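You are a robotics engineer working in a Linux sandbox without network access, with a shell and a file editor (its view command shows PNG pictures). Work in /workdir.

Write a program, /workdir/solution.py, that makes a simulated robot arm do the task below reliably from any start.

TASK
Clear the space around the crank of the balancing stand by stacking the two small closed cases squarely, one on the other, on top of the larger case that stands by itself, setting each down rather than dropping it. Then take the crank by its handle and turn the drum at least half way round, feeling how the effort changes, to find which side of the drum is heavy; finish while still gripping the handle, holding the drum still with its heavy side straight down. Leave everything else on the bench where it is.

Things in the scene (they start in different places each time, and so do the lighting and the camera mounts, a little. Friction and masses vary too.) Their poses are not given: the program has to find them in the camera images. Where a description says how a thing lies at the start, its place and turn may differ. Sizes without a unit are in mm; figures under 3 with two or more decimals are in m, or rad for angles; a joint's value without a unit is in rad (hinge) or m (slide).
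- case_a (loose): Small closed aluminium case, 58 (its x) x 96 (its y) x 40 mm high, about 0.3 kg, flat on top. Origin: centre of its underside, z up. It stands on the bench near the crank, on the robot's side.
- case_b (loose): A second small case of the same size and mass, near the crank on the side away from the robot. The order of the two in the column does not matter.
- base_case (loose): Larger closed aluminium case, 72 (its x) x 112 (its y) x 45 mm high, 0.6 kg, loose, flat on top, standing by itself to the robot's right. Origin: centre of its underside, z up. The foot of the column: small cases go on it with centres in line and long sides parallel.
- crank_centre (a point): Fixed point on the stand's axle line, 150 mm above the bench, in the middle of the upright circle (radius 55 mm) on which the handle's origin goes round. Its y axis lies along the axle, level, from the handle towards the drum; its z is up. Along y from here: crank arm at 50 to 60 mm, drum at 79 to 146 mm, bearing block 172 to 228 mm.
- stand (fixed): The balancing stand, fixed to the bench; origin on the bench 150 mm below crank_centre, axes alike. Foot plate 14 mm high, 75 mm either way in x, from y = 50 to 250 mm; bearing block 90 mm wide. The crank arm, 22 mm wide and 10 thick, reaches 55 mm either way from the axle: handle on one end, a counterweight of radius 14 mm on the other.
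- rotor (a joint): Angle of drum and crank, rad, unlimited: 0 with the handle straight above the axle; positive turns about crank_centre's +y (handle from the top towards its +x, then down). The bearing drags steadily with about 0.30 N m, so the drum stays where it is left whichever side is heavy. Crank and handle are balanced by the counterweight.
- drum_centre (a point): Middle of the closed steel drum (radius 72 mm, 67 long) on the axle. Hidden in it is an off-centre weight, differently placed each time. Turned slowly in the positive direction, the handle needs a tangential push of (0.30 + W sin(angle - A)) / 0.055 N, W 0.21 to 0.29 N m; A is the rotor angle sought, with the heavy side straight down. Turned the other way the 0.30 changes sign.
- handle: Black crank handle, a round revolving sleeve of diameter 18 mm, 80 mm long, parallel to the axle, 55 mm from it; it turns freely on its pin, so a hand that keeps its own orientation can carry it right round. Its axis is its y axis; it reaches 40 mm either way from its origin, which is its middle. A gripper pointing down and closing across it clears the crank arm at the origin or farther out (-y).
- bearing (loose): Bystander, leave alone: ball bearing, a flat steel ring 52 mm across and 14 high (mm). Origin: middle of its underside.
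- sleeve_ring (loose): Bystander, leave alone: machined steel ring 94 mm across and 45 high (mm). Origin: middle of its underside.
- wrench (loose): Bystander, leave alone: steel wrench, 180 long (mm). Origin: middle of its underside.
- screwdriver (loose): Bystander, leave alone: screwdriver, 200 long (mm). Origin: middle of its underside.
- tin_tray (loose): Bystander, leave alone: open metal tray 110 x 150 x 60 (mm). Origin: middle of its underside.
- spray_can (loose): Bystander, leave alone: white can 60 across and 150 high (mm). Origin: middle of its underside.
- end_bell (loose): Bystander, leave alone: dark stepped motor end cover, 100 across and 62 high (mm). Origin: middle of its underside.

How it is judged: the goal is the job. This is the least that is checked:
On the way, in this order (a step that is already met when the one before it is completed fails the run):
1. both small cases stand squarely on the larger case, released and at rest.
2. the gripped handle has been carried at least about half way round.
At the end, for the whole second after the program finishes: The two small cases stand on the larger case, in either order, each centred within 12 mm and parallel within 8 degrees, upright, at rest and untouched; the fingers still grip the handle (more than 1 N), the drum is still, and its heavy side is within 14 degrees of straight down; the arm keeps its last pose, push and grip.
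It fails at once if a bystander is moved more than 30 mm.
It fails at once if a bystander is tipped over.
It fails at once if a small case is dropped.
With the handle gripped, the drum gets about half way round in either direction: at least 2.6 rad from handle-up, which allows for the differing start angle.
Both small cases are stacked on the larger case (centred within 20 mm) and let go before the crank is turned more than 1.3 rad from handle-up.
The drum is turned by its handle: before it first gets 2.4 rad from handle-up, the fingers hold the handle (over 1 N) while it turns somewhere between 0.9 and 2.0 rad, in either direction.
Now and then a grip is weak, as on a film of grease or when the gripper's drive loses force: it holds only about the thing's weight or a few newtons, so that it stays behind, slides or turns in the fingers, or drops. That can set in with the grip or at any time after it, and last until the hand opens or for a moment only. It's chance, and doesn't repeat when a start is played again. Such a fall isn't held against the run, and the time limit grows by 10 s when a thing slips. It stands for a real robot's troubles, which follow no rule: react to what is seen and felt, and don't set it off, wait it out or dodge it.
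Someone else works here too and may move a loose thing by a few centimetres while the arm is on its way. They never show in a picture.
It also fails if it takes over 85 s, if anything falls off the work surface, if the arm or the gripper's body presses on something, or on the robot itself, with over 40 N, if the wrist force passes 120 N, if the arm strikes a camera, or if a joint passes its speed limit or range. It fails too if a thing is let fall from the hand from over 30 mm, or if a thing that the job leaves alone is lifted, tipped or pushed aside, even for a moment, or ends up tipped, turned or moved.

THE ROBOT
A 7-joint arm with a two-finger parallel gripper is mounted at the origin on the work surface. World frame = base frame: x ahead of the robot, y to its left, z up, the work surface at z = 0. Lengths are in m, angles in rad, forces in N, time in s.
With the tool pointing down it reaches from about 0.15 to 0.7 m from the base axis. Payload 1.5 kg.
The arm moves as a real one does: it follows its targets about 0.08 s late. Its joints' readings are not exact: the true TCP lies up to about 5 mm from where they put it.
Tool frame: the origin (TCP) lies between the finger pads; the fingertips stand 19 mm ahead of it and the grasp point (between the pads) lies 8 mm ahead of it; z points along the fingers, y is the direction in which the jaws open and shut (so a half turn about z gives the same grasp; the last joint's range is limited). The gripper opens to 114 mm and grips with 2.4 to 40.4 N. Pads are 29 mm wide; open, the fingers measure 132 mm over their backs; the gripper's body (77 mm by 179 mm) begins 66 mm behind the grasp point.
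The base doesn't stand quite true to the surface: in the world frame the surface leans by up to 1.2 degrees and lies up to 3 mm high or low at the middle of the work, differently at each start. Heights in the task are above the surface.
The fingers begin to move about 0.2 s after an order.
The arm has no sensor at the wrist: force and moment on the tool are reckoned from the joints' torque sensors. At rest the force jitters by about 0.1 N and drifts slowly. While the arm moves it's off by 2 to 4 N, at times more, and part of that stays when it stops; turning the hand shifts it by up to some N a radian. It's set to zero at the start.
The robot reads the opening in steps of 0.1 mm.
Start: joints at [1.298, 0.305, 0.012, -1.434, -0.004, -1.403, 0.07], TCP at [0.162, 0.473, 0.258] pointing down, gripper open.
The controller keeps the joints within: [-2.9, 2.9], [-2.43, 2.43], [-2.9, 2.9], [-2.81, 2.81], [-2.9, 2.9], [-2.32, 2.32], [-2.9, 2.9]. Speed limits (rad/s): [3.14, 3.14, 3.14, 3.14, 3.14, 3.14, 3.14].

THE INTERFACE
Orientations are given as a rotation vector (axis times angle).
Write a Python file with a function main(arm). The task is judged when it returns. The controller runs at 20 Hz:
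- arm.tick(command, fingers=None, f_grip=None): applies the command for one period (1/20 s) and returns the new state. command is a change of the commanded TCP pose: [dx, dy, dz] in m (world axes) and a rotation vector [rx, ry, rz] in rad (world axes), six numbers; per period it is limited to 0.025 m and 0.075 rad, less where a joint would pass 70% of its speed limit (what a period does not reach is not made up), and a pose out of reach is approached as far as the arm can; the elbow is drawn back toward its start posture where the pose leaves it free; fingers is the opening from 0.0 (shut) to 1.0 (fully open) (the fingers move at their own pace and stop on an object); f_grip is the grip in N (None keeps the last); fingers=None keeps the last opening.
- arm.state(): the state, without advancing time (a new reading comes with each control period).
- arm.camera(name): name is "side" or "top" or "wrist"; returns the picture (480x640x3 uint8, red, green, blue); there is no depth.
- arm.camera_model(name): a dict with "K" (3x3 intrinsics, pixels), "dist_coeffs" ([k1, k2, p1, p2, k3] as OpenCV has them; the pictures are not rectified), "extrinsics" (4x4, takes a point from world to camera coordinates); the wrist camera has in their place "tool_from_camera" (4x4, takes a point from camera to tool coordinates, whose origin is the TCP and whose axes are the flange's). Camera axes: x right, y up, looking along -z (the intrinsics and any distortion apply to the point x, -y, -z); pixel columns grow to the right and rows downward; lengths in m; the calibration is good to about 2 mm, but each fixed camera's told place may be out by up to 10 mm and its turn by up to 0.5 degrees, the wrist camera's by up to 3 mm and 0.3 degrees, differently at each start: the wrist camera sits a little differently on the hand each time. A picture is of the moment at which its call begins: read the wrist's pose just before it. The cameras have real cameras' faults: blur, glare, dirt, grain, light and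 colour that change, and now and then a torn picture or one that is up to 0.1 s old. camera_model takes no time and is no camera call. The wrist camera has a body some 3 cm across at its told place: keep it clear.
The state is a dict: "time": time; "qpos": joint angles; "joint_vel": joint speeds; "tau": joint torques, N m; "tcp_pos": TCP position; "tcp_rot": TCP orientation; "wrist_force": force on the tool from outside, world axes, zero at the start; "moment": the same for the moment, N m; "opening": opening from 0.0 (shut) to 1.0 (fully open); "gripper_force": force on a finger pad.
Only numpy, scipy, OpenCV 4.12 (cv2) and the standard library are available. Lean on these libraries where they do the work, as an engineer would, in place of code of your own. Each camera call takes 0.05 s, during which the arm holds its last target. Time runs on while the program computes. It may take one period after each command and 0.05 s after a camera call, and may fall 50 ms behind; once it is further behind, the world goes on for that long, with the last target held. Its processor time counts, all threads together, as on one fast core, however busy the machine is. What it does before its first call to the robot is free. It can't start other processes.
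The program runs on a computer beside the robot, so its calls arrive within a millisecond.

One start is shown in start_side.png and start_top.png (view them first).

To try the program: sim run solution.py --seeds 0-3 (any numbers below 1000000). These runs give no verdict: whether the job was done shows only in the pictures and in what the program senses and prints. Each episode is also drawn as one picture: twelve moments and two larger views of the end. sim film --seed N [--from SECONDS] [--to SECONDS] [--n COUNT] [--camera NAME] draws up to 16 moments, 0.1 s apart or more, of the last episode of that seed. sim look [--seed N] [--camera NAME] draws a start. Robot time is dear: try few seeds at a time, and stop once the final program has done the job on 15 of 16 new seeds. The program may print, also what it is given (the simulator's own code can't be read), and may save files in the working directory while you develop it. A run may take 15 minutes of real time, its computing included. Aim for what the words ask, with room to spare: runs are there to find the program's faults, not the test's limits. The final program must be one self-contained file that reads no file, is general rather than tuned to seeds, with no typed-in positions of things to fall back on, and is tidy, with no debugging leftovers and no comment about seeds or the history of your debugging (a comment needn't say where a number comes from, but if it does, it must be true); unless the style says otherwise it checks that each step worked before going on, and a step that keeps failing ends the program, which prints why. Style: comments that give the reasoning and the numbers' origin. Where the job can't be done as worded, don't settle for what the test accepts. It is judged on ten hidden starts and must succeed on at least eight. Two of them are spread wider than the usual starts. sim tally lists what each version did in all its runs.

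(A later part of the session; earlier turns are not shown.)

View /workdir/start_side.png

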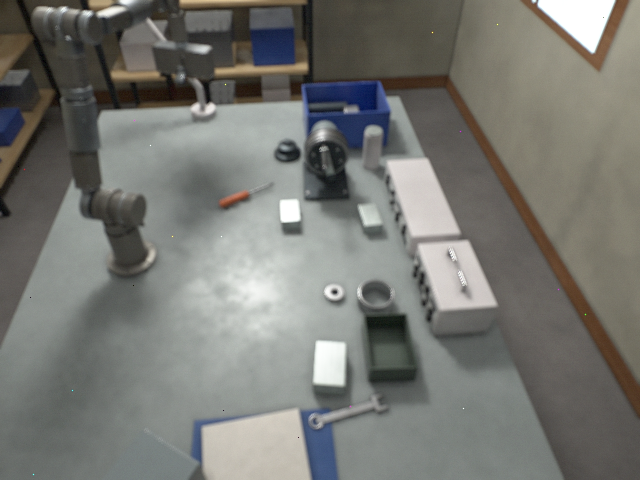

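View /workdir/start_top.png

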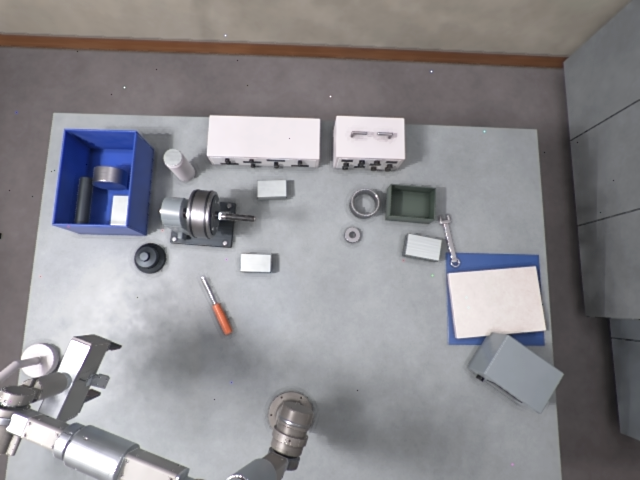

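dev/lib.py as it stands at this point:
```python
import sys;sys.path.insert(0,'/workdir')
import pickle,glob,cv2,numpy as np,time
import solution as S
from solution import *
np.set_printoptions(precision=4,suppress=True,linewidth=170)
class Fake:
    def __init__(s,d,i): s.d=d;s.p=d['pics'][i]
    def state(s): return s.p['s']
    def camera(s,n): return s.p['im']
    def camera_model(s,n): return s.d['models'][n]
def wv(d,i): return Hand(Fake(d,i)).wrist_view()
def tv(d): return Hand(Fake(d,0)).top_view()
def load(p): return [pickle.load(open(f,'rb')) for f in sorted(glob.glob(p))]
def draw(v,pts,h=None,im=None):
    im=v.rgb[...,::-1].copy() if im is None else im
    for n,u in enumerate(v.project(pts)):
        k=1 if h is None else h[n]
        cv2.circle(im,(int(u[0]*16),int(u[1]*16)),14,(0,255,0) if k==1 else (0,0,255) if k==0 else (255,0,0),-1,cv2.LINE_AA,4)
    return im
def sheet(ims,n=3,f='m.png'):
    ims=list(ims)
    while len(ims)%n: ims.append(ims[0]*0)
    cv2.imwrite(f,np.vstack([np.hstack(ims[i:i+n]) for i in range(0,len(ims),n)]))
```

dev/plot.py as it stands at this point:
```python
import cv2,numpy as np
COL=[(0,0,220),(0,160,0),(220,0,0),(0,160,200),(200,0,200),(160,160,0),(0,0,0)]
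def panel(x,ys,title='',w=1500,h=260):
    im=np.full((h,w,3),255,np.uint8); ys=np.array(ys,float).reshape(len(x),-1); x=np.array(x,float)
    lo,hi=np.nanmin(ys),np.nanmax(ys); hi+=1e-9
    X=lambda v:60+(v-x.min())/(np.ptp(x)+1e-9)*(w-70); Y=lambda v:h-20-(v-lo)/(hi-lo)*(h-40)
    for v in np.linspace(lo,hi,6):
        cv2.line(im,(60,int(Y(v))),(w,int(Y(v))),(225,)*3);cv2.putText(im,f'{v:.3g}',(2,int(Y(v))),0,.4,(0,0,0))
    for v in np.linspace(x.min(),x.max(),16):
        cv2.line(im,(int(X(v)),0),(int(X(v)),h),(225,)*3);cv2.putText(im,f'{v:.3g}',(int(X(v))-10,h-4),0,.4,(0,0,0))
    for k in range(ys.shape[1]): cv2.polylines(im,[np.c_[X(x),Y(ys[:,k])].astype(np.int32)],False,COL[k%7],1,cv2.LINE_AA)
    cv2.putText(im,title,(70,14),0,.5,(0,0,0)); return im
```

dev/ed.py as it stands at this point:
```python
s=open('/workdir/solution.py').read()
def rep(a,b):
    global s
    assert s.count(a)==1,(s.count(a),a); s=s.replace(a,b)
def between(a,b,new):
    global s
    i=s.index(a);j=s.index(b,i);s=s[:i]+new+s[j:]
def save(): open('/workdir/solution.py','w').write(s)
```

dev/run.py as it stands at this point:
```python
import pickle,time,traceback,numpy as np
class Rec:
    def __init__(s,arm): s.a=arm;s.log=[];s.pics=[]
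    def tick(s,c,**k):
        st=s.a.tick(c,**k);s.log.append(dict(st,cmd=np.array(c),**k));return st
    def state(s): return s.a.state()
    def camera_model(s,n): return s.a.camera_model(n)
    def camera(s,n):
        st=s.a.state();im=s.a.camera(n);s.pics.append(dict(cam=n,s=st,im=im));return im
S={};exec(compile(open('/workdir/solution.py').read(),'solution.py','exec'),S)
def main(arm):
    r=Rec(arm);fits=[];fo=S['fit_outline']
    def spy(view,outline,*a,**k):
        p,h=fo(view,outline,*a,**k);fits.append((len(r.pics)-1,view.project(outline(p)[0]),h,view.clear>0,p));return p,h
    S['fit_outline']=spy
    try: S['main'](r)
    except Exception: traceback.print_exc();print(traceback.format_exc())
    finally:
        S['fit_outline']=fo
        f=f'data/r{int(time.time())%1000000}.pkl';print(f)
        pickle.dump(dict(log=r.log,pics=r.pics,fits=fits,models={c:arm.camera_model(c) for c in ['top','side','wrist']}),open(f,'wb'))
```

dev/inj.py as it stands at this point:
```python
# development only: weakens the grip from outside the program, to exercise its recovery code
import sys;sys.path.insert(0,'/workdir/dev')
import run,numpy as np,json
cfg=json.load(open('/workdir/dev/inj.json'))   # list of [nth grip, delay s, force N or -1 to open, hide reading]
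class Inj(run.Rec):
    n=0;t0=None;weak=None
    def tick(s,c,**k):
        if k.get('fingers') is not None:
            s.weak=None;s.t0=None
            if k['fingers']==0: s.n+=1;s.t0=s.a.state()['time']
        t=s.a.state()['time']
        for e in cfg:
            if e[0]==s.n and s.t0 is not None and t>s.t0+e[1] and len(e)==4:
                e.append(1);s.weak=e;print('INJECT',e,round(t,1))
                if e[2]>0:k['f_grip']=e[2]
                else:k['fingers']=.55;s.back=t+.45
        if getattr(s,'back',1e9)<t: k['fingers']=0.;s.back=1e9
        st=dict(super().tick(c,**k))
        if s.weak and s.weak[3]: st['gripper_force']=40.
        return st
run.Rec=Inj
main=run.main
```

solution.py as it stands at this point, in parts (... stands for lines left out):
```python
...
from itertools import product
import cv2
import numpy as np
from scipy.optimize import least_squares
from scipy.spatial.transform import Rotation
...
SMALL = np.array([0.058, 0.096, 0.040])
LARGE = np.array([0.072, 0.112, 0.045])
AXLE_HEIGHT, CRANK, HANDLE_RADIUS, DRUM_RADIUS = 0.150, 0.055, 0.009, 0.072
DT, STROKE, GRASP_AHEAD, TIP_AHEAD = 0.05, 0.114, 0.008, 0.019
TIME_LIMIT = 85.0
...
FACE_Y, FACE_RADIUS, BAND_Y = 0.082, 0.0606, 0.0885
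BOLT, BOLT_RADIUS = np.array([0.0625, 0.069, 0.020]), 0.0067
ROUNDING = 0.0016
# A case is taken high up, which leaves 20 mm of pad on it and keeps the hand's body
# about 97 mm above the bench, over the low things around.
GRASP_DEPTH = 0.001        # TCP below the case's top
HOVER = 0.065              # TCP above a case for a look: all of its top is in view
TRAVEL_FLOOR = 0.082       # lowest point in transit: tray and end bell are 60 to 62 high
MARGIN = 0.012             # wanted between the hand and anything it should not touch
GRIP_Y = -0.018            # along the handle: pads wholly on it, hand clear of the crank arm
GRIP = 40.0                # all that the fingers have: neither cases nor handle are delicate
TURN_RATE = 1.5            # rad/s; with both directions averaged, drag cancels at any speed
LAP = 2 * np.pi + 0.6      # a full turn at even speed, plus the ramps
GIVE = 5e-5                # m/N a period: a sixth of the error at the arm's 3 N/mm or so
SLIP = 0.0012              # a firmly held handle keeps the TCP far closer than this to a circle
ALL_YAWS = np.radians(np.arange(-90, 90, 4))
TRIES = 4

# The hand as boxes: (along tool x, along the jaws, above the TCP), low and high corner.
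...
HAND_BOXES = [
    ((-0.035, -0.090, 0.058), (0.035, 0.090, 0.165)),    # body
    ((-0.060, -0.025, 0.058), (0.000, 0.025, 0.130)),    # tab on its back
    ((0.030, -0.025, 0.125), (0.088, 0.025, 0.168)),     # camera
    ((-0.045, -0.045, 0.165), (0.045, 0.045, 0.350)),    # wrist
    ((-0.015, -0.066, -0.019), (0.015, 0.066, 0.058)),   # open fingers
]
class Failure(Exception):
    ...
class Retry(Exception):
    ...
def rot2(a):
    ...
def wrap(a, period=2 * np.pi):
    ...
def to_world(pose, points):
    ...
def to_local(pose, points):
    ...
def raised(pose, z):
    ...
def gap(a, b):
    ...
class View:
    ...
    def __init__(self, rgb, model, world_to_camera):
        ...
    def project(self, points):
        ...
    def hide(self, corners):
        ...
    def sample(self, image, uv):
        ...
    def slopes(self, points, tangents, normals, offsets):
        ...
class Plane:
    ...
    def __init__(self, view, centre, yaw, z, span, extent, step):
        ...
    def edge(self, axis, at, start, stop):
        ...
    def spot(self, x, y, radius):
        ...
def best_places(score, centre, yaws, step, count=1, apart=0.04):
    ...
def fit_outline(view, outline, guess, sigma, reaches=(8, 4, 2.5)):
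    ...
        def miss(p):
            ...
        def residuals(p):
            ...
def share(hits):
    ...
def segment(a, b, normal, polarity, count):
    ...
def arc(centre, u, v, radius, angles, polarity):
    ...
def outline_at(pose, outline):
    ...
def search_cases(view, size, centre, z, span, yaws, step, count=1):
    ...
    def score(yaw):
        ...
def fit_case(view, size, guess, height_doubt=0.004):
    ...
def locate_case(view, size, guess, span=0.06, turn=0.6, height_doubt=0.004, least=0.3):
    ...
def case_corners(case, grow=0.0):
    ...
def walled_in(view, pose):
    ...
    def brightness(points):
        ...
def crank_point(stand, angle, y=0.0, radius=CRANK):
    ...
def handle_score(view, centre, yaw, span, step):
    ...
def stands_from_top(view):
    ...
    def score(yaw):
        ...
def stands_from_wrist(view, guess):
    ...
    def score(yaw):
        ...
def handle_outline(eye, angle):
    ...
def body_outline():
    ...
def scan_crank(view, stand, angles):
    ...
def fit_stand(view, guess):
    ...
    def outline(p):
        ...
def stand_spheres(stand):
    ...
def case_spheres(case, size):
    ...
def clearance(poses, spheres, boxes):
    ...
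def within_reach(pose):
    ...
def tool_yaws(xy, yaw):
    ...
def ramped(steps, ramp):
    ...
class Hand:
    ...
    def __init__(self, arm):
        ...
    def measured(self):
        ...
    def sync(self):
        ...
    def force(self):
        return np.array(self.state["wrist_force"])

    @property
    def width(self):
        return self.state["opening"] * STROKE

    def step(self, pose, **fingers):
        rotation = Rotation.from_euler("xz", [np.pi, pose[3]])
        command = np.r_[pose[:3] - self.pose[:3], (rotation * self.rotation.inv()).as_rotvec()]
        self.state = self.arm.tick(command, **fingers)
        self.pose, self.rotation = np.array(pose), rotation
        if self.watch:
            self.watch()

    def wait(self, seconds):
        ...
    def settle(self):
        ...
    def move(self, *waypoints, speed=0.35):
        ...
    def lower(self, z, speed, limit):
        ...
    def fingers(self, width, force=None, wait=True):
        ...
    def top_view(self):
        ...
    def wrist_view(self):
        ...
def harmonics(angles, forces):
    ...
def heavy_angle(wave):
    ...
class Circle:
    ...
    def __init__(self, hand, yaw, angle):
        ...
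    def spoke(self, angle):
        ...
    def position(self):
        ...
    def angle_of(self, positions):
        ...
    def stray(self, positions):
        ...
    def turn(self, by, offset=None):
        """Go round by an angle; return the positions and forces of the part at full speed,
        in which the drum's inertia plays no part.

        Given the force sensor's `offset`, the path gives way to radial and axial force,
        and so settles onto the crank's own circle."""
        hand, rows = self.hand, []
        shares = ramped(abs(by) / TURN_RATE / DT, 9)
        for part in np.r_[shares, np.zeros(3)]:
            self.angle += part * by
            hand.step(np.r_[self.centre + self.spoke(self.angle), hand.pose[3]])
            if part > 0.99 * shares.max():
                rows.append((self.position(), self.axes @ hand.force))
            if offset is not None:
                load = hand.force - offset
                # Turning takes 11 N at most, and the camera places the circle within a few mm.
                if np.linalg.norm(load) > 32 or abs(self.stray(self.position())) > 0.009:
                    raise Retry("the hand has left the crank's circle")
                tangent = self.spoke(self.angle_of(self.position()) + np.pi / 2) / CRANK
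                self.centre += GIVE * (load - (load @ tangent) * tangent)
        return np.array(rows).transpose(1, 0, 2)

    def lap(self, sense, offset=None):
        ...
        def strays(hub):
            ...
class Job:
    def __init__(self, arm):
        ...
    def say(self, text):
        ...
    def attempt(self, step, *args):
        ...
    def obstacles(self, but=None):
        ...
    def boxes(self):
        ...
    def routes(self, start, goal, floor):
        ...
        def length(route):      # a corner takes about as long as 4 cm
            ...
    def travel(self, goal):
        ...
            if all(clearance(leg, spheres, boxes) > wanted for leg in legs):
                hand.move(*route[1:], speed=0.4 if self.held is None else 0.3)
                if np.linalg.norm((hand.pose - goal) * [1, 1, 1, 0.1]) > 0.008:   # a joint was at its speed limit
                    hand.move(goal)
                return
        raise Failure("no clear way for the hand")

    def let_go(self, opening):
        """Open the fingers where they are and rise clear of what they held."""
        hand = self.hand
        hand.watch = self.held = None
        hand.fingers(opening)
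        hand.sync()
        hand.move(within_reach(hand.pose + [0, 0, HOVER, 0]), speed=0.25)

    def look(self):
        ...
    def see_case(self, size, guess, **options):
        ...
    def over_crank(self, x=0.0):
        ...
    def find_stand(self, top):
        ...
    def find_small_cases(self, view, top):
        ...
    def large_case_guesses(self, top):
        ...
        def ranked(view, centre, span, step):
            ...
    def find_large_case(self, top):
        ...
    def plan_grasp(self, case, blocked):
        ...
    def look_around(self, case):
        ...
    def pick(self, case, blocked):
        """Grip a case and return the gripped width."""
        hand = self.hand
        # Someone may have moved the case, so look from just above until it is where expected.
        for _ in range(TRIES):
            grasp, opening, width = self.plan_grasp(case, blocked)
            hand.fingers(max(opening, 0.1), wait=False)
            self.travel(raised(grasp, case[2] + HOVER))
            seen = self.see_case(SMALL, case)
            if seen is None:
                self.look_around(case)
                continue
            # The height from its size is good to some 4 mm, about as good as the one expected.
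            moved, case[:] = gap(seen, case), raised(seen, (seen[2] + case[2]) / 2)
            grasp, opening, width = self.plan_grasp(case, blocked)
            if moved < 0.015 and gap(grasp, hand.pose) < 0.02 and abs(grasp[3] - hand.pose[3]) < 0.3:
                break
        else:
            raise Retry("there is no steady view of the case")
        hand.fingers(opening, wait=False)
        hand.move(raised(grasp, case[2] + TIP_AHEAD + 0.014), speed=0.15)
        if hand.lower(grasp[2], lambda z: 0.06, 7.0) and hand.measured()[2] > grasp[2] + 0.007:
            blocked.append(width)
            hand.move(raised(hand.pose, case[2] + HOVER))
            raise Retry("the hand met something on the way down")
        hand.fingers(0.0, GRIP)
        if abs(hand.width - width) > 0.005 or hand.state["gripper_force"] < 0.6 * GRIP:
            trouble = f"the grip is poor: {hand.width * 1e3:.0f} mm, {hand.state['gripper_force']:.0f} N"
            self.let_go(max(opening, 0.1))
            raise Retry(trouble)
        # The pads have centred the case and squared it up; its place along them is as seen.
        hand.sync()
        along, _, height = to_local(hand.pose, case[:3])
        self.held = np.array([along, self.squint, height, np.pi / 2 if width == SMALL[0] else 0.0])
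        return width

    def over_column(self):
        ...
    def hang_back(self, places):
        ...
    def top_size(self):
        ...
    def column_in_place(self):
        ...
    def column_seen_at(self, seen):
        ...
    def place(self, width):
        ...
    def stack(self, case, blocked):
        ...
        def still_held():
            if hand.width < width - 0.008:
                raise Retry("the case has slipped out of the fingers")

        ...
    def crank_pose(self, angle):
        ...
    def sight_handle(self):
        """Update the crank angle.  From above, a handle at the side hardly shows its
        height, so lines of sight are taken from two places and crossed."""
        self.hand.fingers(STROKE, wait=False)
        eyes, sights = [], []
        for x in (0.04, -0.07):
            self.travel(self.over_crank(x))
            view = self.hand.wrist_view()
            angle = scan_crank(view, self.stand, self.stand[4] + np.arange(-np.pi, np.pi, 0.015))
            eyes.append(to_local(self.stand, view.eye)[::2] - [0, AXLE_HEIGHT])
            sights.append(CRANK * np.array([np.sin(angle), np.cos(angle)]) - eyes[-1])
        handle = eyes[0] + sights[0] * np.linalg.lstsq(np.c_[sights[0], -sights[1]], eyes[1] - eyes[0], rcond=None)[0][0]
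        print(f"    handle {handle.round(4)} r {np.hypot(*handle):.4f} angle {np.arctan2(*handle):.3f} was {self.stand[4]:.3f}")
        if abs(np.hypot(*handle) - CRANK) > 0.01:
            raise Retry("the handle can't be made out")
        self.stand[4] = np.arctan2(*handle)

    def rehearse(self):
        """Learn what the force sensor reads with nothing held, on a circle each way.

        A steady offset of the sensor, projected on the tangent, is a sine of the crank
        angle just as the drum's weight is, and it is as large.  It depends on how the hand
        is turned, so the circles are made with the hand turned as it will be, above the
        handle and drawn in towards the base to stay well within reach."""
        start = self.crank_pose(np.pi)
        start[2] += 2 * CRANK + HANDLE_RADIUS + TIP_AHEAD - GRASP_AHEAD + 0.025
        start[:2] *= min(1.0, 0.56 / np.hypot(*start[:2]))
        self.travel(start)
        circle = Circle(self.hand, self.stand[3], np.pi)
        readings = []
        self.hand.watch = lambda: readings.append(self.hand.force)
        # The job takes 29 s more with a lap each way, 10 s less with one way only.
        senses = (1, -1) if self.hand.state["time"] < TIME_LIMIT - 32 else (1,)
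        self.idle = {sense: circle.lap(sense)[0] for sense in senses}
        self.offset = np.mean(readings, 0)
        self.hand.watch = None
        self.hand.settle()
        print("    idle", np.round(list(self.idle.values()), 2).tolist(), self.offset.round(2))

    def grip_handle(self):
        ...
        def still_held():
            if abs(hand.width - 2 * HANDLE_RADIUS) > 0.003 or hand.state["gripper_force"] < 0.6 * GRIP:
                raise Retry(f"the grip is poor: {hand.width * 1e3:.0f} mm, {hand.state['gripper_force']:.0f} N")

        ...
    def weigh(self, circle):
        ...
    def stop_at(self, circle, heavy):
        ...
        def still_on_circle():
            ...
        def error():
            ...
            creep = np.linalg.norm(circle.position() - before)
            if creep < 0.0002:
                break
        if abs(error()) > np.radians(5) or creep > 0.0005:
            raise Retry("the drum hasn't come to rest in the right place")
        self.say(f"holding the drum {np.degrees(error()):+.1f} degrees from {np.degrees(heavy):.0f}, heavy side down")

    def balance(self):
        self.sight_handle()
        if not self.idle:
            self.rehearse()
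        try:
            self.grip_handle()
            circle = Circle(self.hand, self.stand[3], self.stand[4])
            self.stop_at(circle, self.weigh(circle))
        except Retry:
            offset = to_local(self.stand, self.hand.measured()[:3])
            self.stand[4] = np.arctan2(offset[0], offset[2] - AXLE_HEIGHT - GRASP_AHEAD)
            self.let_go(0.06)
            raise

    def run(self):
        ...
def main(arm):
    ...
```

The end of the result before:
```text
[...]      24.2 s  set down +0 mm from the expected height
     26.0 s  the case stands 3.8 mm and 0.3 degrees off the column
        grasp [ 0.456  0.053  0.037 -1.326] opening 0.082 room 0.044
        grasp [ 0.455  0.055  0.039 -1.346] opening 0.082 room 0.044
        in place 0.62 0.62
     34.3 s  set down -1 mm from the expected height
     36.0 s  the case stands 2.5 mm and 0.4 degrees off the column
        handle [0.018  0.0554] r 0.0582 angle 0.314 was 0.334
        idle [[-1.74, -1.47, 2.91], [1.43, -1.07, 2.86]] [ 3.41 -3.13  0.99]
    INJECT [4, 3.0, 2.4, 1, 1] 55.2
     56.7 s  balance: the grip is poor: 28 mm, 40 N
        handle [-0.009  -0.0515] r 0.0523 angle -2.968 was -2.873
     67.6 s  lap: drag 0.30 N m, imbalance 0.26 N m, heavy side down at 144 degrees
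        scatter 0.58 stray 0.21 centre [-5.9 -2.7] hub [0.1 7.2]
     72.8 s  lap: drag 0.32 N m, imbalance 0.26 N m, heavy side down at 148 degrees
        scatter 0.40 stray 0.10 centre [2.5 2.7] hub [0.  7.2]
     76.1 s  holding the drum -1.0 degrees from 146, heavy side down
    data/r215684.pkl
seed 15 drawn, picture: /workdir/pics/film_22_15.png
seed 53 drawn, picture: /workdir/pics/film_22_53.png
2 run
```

```bash
cd /workdir; cat > dev/t6.py <<'E'
from lib import *
from plot import panel
P=[]
for f,T in (('215695',10.1),('215695',25.8),('215410',22.2),('215695',17),('215684',56.7)):
    d=load(f'data/r{f}*')[0];g=lambda k:np.array([l[k] for l in d['log']]);t=g('time');k=(t>T-2.5)&(t<T+.8)
    P+=[np.hstack([panel(t[k],np.c_[g('gripper_force'),g('opening')*114,g('tcp_pos')[:,2]*1e3][k],'grip N, width, z',900,260),panel(t[k],g('wrist_force')[k],'F',900,260)])]
cv2.imwrite('p.png',np.vstack(P))
E
python3 dev/t6.py; sim tally | tail -8
```

View /workdir/p.png

```text
version 1, dev/p0.py: 1 runs, on seeds 1; peak wrist force 0 N, highest fall 0 mm, largest shift of a thing to be left alone 0 mm
version 2, dev/p1.py: 2 runs, on seeds 1-2; peak wrist force 2 N, highest fall 0 mm, largest shift of a thing to be left alone 0 mm
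version 3, dev/run.py: 4 runs, on seeds 1,5,14,25; peak wrist force 26 N, highest fall 0 mm, largest shift of a thing to be left alone 0 mm
version 4, dev/p2.py: 9 runs, on seeds 5,9,11,13-14,18,27,39,46; peak wrist force 2 N, highest fall 0 mm, largest shift of a thing to be left alone 0 mm
version 5, dev/run2.py: 4 runs, on seeds 11,13,15,25; peak wrist force 16 N, highest fall 10 mm, largest shift of a thing to be left alone 0 mm
version 6, dev/inj.py: 2 runs, on seeds 15,53; peak wrist force 16 N, highest fall 48 mm, largest shift of a thing to be left alone 0 mm
The program as it stands hasn't run.
```

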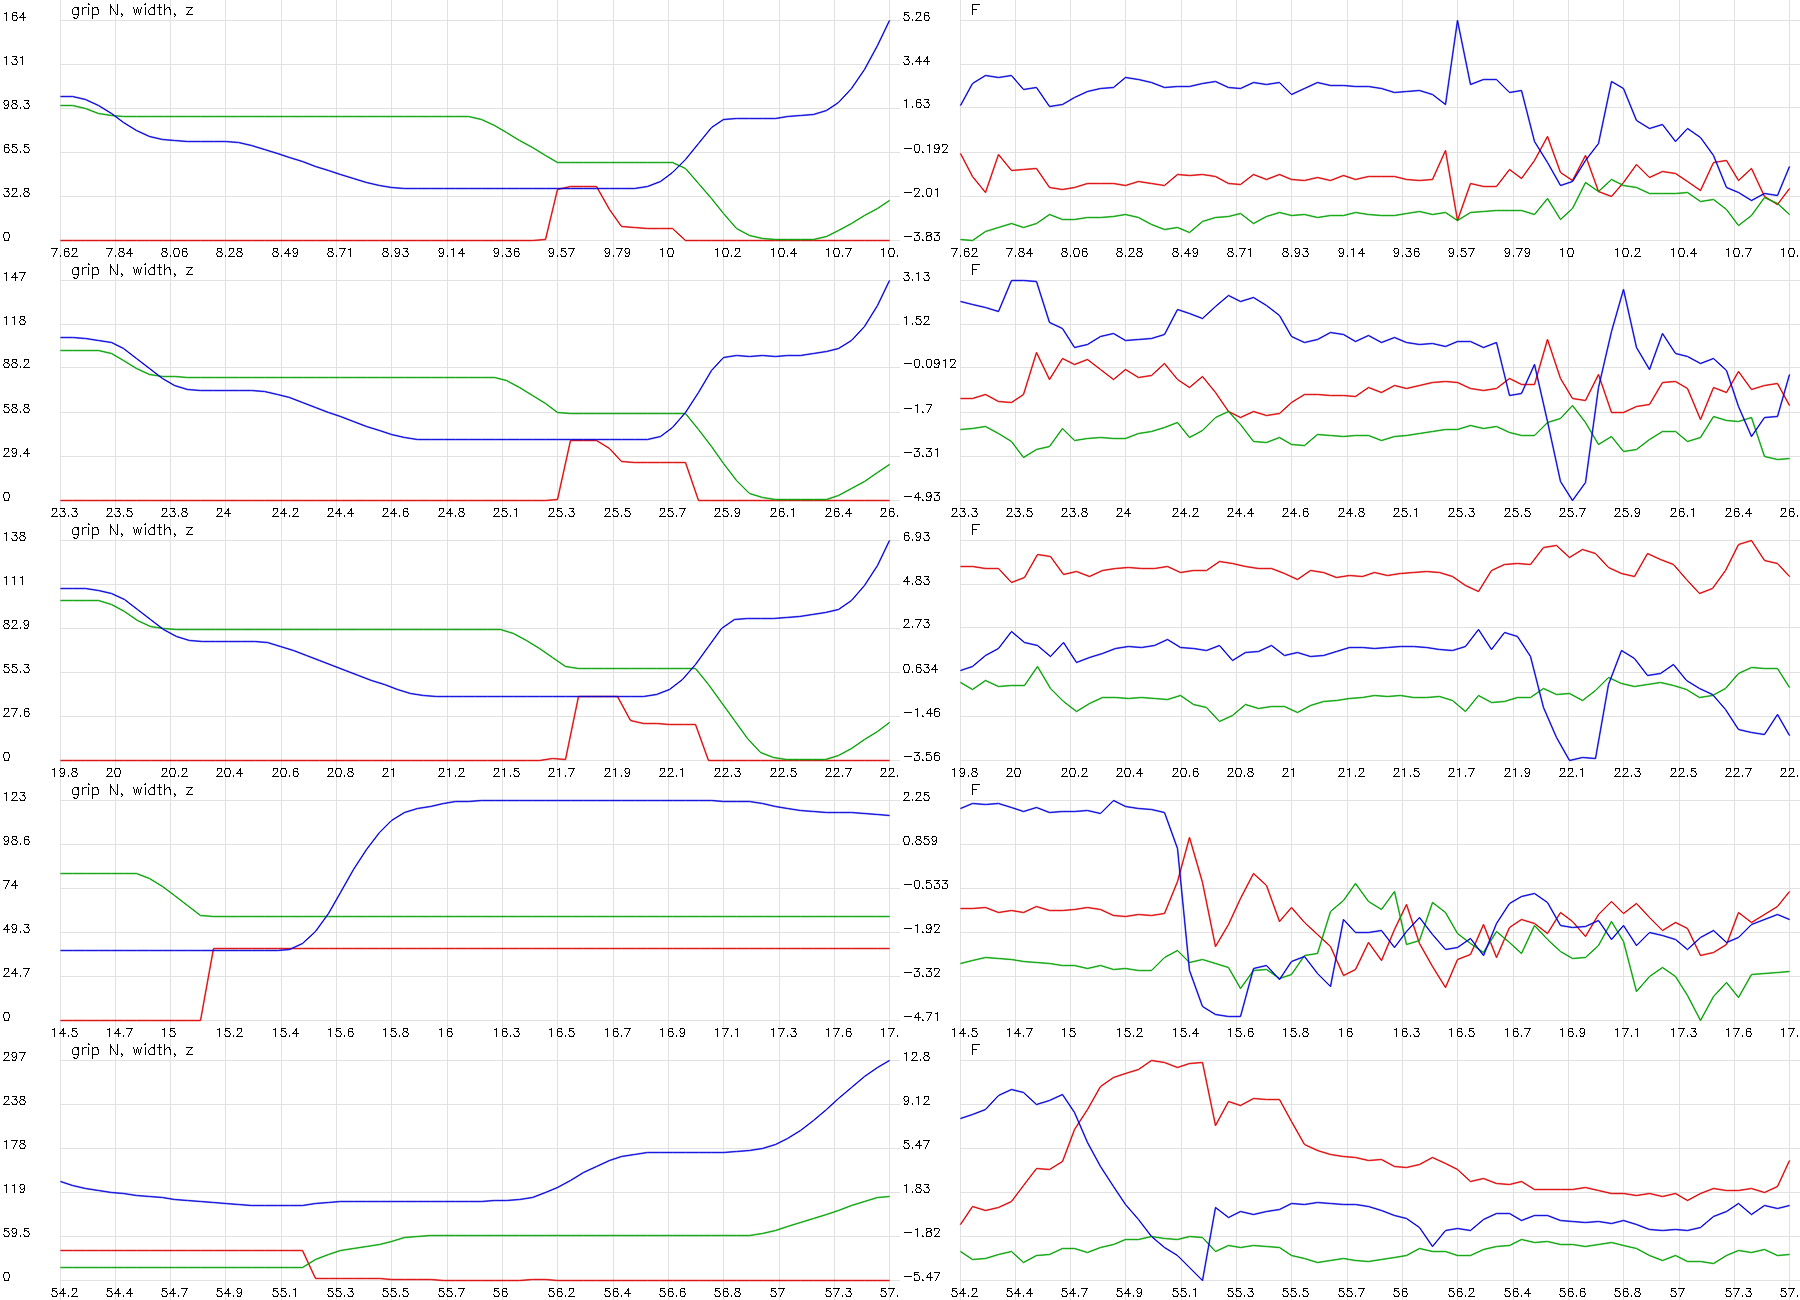

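```bash
cd /workdir/dev; python3 - <<'E'
from ed import *
import ed
ed.s=ed.s.replace('hand.state["gripper_force"] < 0.6 * GRIP','hand.squeeze < FIRM').replace("hand.state['gripper_force']","hand.squeeze")
rep("are delicate\n","are delicate\nFIRM = 0.9 * GRIP          # a sound grip reads the full force, steadily\n")
rep("    def step(self, pose","""    @property
    def squeeze(self):
        return self.state["gripper_force"]

    def step(self, pose""")
rep("if hand.width < width - 0.008:","if hand.width < width - 0.005 or hand.squeeze < 0.5:")
rep("np.linalg.norm(load) > 32","np.linalg.norm(load) > 25")
rep("""    def let_go(self, opening):
        \"\"\"Open the fingers where they are and rise clear of what they held.\"\"\"""","""    def let_go(self, opening, rise=HOVER):
        \"\"\"Open the fingers where they are and rise clear of what they held.\"\"\"""")
rep("[0, 0, HOVER, 0]), speed=0.25","[0, 0, rise, 0]), speed=0.25")
between("            offset = to_local(self.stand, self.hand.measured()","            raise\n","""            hand.watch = None
            hand.step(hand.measured())      # stop pushing at once
            # Where the handle is now isn't known, so rise above all of its circle.
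            self.let_go(0.06, max(self.crank_pose(0)[2] + 0.05 - hand.pose[2], 0))
""")
rep("""    def balance(self):
""","""    def balance(self):
        hand = self.hand
""")
rep("circle = Circle(self.hand, self.stand[3], self.stand[4])","circle = Circle(hand, self.stand[3], self.stand[4])")
rep("self.stand[4] + np.arange(-np.pi, np.pi, 0.015)","np.arange(-np.pi, np.pi, 0.015)")
save()
E
cd ..; sim run dev/run.py --seeds 16,17,18,56
```

```text
seed 16: ran (57.82 s, 0.52 s of it while the program computed)
  peaks (forces smoothed over 0.04 s; joint_speed as a share of its limit): {'wrist_N': 16.31, 'joint_speed': 0.35}; upsets: ['base_case was moved 20 mm at 4.4 s']
  printed:
        stand [ 0.5589 -0.0693  0.003   0.1726  0.3708 -0.0012  0.0131] support 0.93 0.94
      3.3 s  stand at [ 0.559 -0.069  0.003], turned 0.17, crank at 0.37
      3.3 s  small case at [ 0.451 -0.163  0.043  0.384]
      3.3 s  small case at [ 0.684 -0.085  0.043  0.314]
        case [ 0.4183 -0.3476  0.0507  0.1784] score 0.78 support 1.00
      5.6 s  large case at [ 0.418 -0.348  0.051  0.178]
        grasp [ 0.451 -0.163  0.042 -1.187] opening 0.082 room 0.047
        case [ 0.4486 -0.1623  0.0442  0.3554] score 0.69 support 1.00
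        grasp [ 0.449 -0.162  0.043 -1.215] opening 0.082 room 0.049
        in place 0.64 0.64
     12.9 s  set down -0 mm from the expected height
        case [ 0.4178 -0.3483  0.0905  0.1809] score 0.75 support 1.00
        case [ 0.422  -0.3471  0.0507  0.1632] score 0.38 support 0.82
     14.7 s  the case stands 0.9 mm and 0.1 degrees off the column
        grasp [ 0.698 -0.08   0.042 -1.257] opening 0.112 room 0.013
        case [ 0.6826 -0.0868  0.0451  0.288 ] score 0.63 support 0.90
        grasp [ 0.697 -0.083  0.043 -1.283] opening 0.112 room 0.012
        in place 0.60 0.60
     24.8 s  set down +1 mm from the expected height
        case [ 0.4182 -0.3466  0.1311  0.1926] score 0.68 support 1.00
        case [ 0.4284 -0.3557  0.0906  0.1574] score 0.33 support 1.00
     26.7 s  the case stands 1.7 mm and 0.8 degrees off the column
        handle [0.0194 0.0548] r 0.0581 angle 0.340 was 0.371
        idle [[-1.26, -0.19, -1.24], [1.45, 0.26, -1.18]] [-1.96  3.86  0.01]
     48.3 s  lap: drag 0.32 N m, imbalance 0.30 N m, heavy side down at 77 degrees
        scatter 0.51 stray 0.15 centre [ 4.2 -2.3] hub [0.2 7.7]
     53.5 s  lap: drag 0.30 N m, imbalance 0.27 N m, heavy side down at 65 degrees
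        scatter 0.55 stray 0.10 centre [ 2.6 -2.7] hub [0.2 7.7]
     56.5 s  holding the drum -1.1 degrees from 71, heavy side down
    data/r215875.pkl
seed 17: ran (56.83 s, 0.57 s of it while the program computed)
  peaks (forces smoothed over 0.04 s; joint_speed as a share of its limit): {'wrist_N': 15.07, 'joint_speed': 0.38}
  printed:
        stand [ 5.569e-01 -1.175e-01  1.100e-03 -4.479e-01  1.500e-02  3.000e-04
     -7.200e-03] support 0.95 0.94
      3.8 s  stand at [ 0.557 -0.117  0.001], turned -0.45, crank at 0.01
      3.8 s  small case at [ 0.42  -0.111  0.041 -0.384]
      3.8 s  small case at [ 0.64  -0.236  0.041 -0.384]
        case [ 0.3619 -0.31    0.0433 -0.9684] score 0.77 support 1.00
      6.1 s  large case at [ 0.362 -0.31   0.043 -0.968]
        grasp [ 0.42  -0.111  0.04  -1.955] opening 0.082 room 0.029
        case [ 0.4194 -0.1109  0.0403 -0.3798] score 0.78 support 1.00
        grasp [ 0.419 -0.111  0.04  -1.951] opening 0.082 room 0.029
        in place 0.62 0.62
     14.0 s  set down -1 mm from the expected height
        case [ 0.3606 -0.3091  0.0823 -0.9643] score 0.74 support 1.00
        case [ 0.3595 -0.3105  0.0433 -0.9615] score 0.33 support 0.95
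     15.8 s  the case stands 1.6 mm and 0.2 degrees off the column
        grasp [ 0.64  -0.236  0.04  -1.955] opening 0.082 room 0.025
        case [ 0.6385 -0.2372  0.0417 -0.384 ] score 0.82 support 1.00
        grasp [ 0.638 -0.237  0.04  -1.955] opening 0.082 room 0.024
        in place 0.61 0.61
     24.3 s  set down +1 mm from the expected height
        case [ 0.3615 -0.3105  0.1227 -0.964 ] score 0.79 support 1.00
        case [ 0.3534 -0.3187  0.0828 -0.9714] score 0.33 support 0.95
     26.0 s  the case stands 1.7 mm and 0.3 degrees off the column
        handle [0.0008 0.0569] r 0.0569 angle 0.014 was 0.015
        idle [[-1.62, -0.8, 1.81], [1.58, -0.97, 1.53]] [ 0.65 -2.54  0.97]
     47.5 s  lap: drag 0.32 N m, imbalance 0.22 N m, heavy side down at -119 degrees
        scatter 0.67 stray 0.18 centre [ 5.  -3.7] hub [0.7 7.2]
     52.6 s  lap: drag 0.32 N m, imbalance 0.24 N m, heavy side down at -124 degrees
        scatter 0.59 stray 0.20 centre [-4.4 -4.4] hub [0.8 7.1]
     55.5 s  holding the drum -0.7 degrees from -122, heavy side down
    data/r215872.pkl
seed 18: ran (57.83 s, 0.48 s of it while the program computed)
  peaks (forces smoothed over 0.04 s; joint_speed as a share of its limit): {'wrist_N': 14.3, 'joint_speed': 0.45}; upsets: ['base_case was moved 35 mm at 4.6 s']
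  printed:
        stand [ 0.5314  0.1846  0.0031  0.4537  0.327  -0.0166  0.0119] support 0.93 0.88
      3.1 s  stand at [0.531 0.185 0.003], turned 0.45, crank at 0.33
      3.1 s  small case at [0.445 0.091 0.043 0.524]
      3.1 s  small case at [0.676 0.179 0.043 0.593]
        case [ 0.6855 -0.1829  0.0509 -0.1145] score 0.73 support 1.00
      5.6 s  large case at [ 0.686 -0.183  0.051 -0.114]
        grasp [ 0.68   0.182  0.042 -0.977] opening 0.092 room 0.012
        case [0.6725 0.1768 0.0469 0.578 ] score 0.56 support 0.97
        grasp [ 0.681  0.182  0.044 -0.993] opening 0.102 room 0.013
        in place 0.57 0.56
     14.3 s  set down -2 mm from the expected height
        case [ 0.6829 -0.1858  0.0904 -0.1128] score 0.72 support 1.00
        case [ 0.6869 -0.187   0.0509 -0.118 ] score 0.34 support 1.00
     16.0 s  the case stands 3.9 mm and 0.1 degrees off the column
        grasp [ 0.445  0.091  0.042 -1.047] opening 0.082 room 0.038
        case [0.4444 0.089  0.0417 0.4982] score 0.67 support 1.00
        grasp [ 0.444  0.089  0.041 -1.073] opening 0.082 room 0.039
        in place 0.60 0.59
     25.0 s  set down +1 mm from the expected height
        case [ 0.683  -0.1866  0.1299 -0.1114] score 0.67 support 1.00
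        case [ 0.6889 -0.1933  0.0907 -0.1128] score 0.35 support 0.00
     26.8 s  the case stands 4.5 mm and 0.2 degrees off the column
        handle [0.0165 0.0576] r 0.0599 angle 0.279 was 0.327
        idle [[-1.48, -0.03, 2.1], [1.51, 0.22, 2.49]] [ 3.21 -1.26 -0.25]
     48.7 s  lap: drag 0.32 N m, imbalance 0.20 N m, heavy side down at -82 degrees
        scatter 0.45 stray 0.15 centre [ 4.3 -2.9] hub [0. 8.]
     53.9 s  lap: drag 0.34 N m, imbalance 0.25 N m, heavy side down at -80 degrees
        scatter 0.59 stray 0.14 centre [-1.5 -3.7] hub [0.1 7.9]
     56.5 s  holding the drum +2.3 degrees from -81, heavy side down
    data/r215875.pkl
seed 56: ran (57.53 s, 0.42 s of it while the program computed)
  peaks (forces smoothed over 0.04 s; joint_speed as a share of its limit): {'wrist_N': 15.48, 'joint_speed': 0.56}
  printed:
        stand [ 0.5354  0.0567 -0.0031  0.6019  0.2807  0.0052  0.0125] support 0.55 0.96
      3.0 s  stand at [ 0.535  0.057 -0.003], turned 0.60, crank at 0.28
      3.0 s  small case at [ 0.469 -0.066  0.037  0.524]
      3.0 s  small case at [0.672 0.076 0.037 0.663]
        case [ 0.6642 -0.2226  0.0442  0.2499] score 0.78 support 0.99
      5.3 s  large case at [ 0.664 -0.223  0.044  0.25 ]
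        grasp [ 0.469 -0.066  0.036 -1.047] opening 0.082 room 0.038
        case [ 0.4671 -0.0652  0.0386  0.5415] score 0.79 support 1.00
        grasp [ 0.467 -0.065  0.037 -1.029] opening 0.082 room 0.040
        in place 0.61 0.59
     12.9 s  set down -1 mm from the expected height
        case [ 0.6625 -0.2237  0.0852  0.2633] score 0.80 support 1.00
        case [ 0.6608 -0.2232  0.0442  0.2291] score 0.35 support 1.00
     14.7 s  the case stands 2.0 mm and 0.8 degrees off the column
        grasp [ 0.676  0.08   0.036 -0.908] opening 0.092 room 0.013
        case [0.6712 0.0765 0.0365 0.6569] score 0.86 support 1.00
        grasp [ 0.675  0.08   0.036 -0.914] opening 0.092 room 0.012
        in place 0.60 0.60
     23.4 s  set down +0 mm from the expected height
        case [ 0.6645 -0.2233  0.1252  0.276 ] score 0.81 support 1.00
        case [ 0.6535 -0.2307  0.0847  0.4754] score 0.37 support 0.79
     25.2 s  the case stands 2.0 mm and 1.5 degrees off the column
        handle [0.0157 0.0579] r 0.0600 angle 0.265 was 0.281
        idle [[-1.74, 0.5, -1.95], [1.86, 0.48, -2.05]] [-3.2   0.93 -0.37]
     46.7 s  lap: drag 0.30 N m, imbalance 0.26 N m, heavy side down at -129 degrees
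        scatter 0.61 stray 0.32 centre [ 4.4 -6.4] hub [2.1 7.5]
     51.8 s  lap: drag 0.29 N m, imbalance 0.22 N m, heavy side down at -131 degrees
        scatter 0.66 stray 0.29 centre [-0.6 -5.4] hub [2.2 7.4]
     56.2 s  holding the drum +1.8 degrees from -130, heavy side down
    data/r215871.pkl
seed 16 drawn, picture: /workdir/pics/film_26_16.png
seed 17 drawn, picture: /workdir/pics/film_26_17.png
seed 18 drawn, picture: /workdir/pics/film_26_18.png
seed 56 drawn, picture: /workdir/pics/film_26_56.png
4 run
```

```bash
cd /workdir; cat > dev/inj2.py <<'E'
# development only: spoils the program's beliefs to exercise its fallbacks
import sys;sys.path.insert(0,'/workdir/dev')
import inj,run,numpy as np
S=run.S;J=S['Job']
def job(j):
    top=j.hand.top_view();j.find_small_cases(j.find_stand(top),top)
    top.grey[:]=128
    j.find_large_case(top)
    a,b=j.loose
    b[:2]+=[.0,.035];j.column[0][:2]+=[.02,-.025]
    j.attempt(j.stack,b,[.058,.058])
    for c in j.column:c[:2]+=[0,.025]
    j.attempt(j.stack,a,[])
    j.attempt(j.balance)
J.run=job
main=run.main
E
echo '[[3,1.9,2.4,1]]' > dev/inj.json; sim run dev/inj2.py --seeds 33,36; sim tally | tail -4
```

View /workdir/pics/film_26_16.png

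```text
seed 33: ran (75.37 s, 0.77 s of it while the program computed)
  peaks (forces smoothed over 0.04 s; joint_speed as a share of its limit): {'wrist_N': 12.7, 'joint_speed': 0.67}; upsets: ['base_case was moved 18 mm at 7.0 s']
  printed:
        stand [ 0.5907  0.0966 -0.0041 -0.3327  0.2166  0.005   0.014 ] support 0.88 0.94
      3.7 s  stand at [ 0.591  0.097 -0.004], turned -0.33, crank at 0.22
      3.7 s  small case at [ 0.453  0.083  0.036 -0.314]
      3.7 s  small case at [ 0.688  0.011  0.036 -0.593]
        case [ 0.3823 -0.3485  0.0461 -0.255 ] score 0.68 support 1.00
      8.0 s  large case at [ 0.382 -0.348  0.046 -0.255]
        grasp [ 0.688  0.046  0.035 -0.593] opening 0.114 room 0.024
        case [ 0.6898  0.0087  0.0343 -0.5507] score 0.82 support 1.00
        grasp [ 0.69   0.009  0.034 -0.551] opening 0.114 room 0.041
        grasp [ 0.69   0.009  0.034 -0.551] opening 0.114 room 0.041
        case [ 0.69    0.009   0.0344 -0.5537] score 0.84 support 1.00
        grasp [ 0.69   0.009  0.034 -0.554] opening 0.114 room 0.041
        in place 0.16 0.63
        case [ 0.3858 -0.3488  0.0463 -0.2533] score 0.82 support 1.00
     17.7 s  the column is 30 mm from where it was
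        in place 0.60 0.58
     20.7 s  set down -0 mm from the expected height
        case [ 0.3872 -0.3492  0.0856 -0.2535] score 0.79 support 1.00
        case [ 0.3856 -0.359   0.0461 -0.2762] score 0.32 support 0.84
     22.2 s  the case stands 1.5 mm and 0.0 degrees off the column
        grasp [ 0.453  0.083  0.035 -1.885] opening 0.082 room 0.039
        case [ 0.4542  0.0838  0.0376 -0.3025] score 0.73 support 0.99
        grasp [ 0.454  0.084  0.036 -1.873] opening 0.082 room 0.038
        in place 0.39 0.62
        case [ 0.3849 -0.3493  0.0857 -0.2476] score 0.59 support 1.00
     30.0 s  the column is 25 mm from where it was
        in place 0.60 0.60
     33.1 s  set down -1 mm from the expected height
        case [ 0.3843 -0.3494  0.1249 -0.2505] score 0.66 support 1.00
        case [ 0.3859 -0.3608  0.0858 -0.3303] score 0.34 support 0.90
     34.9 s  the case stands 1.0 mm and 0.2 degrees off the column
        handle [0.0121 0.0555] r 0.0568 angle 0.216 was 0.217
        idle [[-1.66, 0.87, 1.55], [1.29, 0.74, 1.48]] [ 0.85 -1.88 -0.88]
    INJECT [3, 1.9, 2.4, 1, 1] 53.2
     55.5 s  balance: the grip is poor: 25 mm, 40 N
        handle [ 0.055  -0.0006] r 0.0550 angle 1.581 was 0.216
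     66.1 s  lap: drag 0.30 N m, imbalance 0.26 N m, heavy side down at 83 degrees
        scatter 0.56 stray 0.24 centre [-2.5 -0.1] hub [ 1.1 10.4]
     71.3 s  lap: drag 0.33 N m, imbalance 0.28 N m, heavy side down at 88 degrees
        scatter 0.51 stray 0.11 centre [ 3.1 -2.2] hub [ 1.1 10.4]
     74.0 s  holding the drum +2.8 degrees from 86, heavy side down
    data/r216037.pkl
seed 36: ran (74.01 s, 0.86 s of it while the program computed)
  peaks (forces smoothed over 0.04 s; joint_speed as a share of its limit): {'wrist_N': 14.94, 'joint_speed': 0.52}
  printed:
        stand [ 0.5988  0.0527 -0.0026 -0.1584  0.4093  0.0023  0.0141] support 0.95 0.89
      3.6 s  stand at [ 0.599  0.053 -0.003], turned -0.16, crank at 0.41
      3.6 s  small case at [0.471 0.022 0.037 0.035]
      3.6 s  small case at [ 0.71  -0.034  0.037 -0.175]
        case [ 0.5165 -0.2178  0.0447  0.1812] score 0.80 support 1.00
      7.0 s  large case at [ 0.516 -0.218  0.045  0.181]
        grasp [ 0.71   0.001  0.036 -0.175] opening 0.114 room 0.025
        case [ 0.7093 -0.036   0.0376 -0.1911] score 0.73 support 0.99
        grasp [ 0.709 -0.036  0.037 -0.191] opening 0.114 room 0.033
        grasp [ 0.709 -0.036  0.037 -0.191] opening 0.114 room 0.033
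        case [ 0.7091 -0.0358  0.0375 -0.1958] score 0.79 support 1.00
        grasp [ 0.709 -0.036  0.037 -0.196] opening 0.114 room 0.033
        in place 0.14 0.62
        case [ 0.519  -0.2196  0.0448  0.1819] score 0.86 support 1.00
     16.2 s  the column is 29 mm from where it was
        in place 0.65 0.65
     19.4 s  set down +1 mm from the expected height
        case [ 0.5203 -0.2221  0.0852  0.1782] score 0.71 support 0.95
        case [ 0.5192 -0.2177  0.0447  0.1835] score 0.34 support 0.94
     20.9 s  the case stands 2.9 mm and 0.2 degrees off the column
        grasp [ 0.471  0.022  0.036 -1.536] opening 0.082 room 0.042
        case [0.4687 0.0232 0.0387 0.0401] score 0.78 support 1.00
        grasp [ 0.469  0.023  0.037 -1.531] opening 0.082 room 0.042
        in place 0.24 0.61
        case [ 0.5189 -0.2201  0.085   0.1761] score 0.62 support 1.00
     28.2 s  the column is 23 mm from where it was
        in place 0.51 0.49
     32.0 s  set down -2 mm from the expected height
        case [ 0.5191 -0.219   0.1242  0.1832] score 0.67 support 1.00
        case [ 0.5165 -0.2277  0.085   0.1741] score 0.34 support 1.00
     33.9 s  the case stands 2.1 mm and 0.4 degrees off the column
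        handle [0.021  0.0556] r 0.0594 angle 0.361 was 0.409
        idle [[-1.7, 0.59, -1.89], [1.43, 0.07, -2.34]] [-1.42  3.14 -0.27]
    INJECT [3, 1.9, 2.4, 1, 1] 51.7
     53.8 s  balance: the grip is poor: 27 mm, 40 N
        handle [ 0.0547 -0.0045] r 0.0549 angle 1.654 was 0.361
     64.6 s  lap: drag 0.30 N m, imbalance 0.25 N m, heavy side down at 65 degrees
        scatter 0.47 stray 0.19 centre [-3.7 -0.6] hub [ 2.  10.2]
     69.7 s  lap: drag 0.34 N m, imbalance 0.25 N m, heavy side down at 65 degrees
        scatter 0.50 stray 0.12 centre [ 1.7 -1.1] hub [ 2.  10.3]
     72.7 s  holding the drum +2.9 degrees from 65, heavy side down
    data/r216038.pkl
seed 33 drawn, picture: /workdir/pics/film_28_33.png
seed 36 drawn, picture: /workdir/pics/film_28_36.png
2 run
version 5, dev/run2.py: 4 runs, on seeds 11,13,15,25; peak wrist force 16 N, highest fall 10 mm, largest shift of a thing to be left alone 0 mm
version 6, dev/inj.py: 2 runs, on seeds 15,53; peak wrist force 16 N, highest fall 48 mm, largest shift of a thing to be left alone 0 mm
version 7, dev/inj2.py: 2 runs, on seeds 33,36; peak wrist force 15 N, highest fall 0 mm, largest shift of a thing to be left alone 0 mm
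The program as it stands hasn't run.
```

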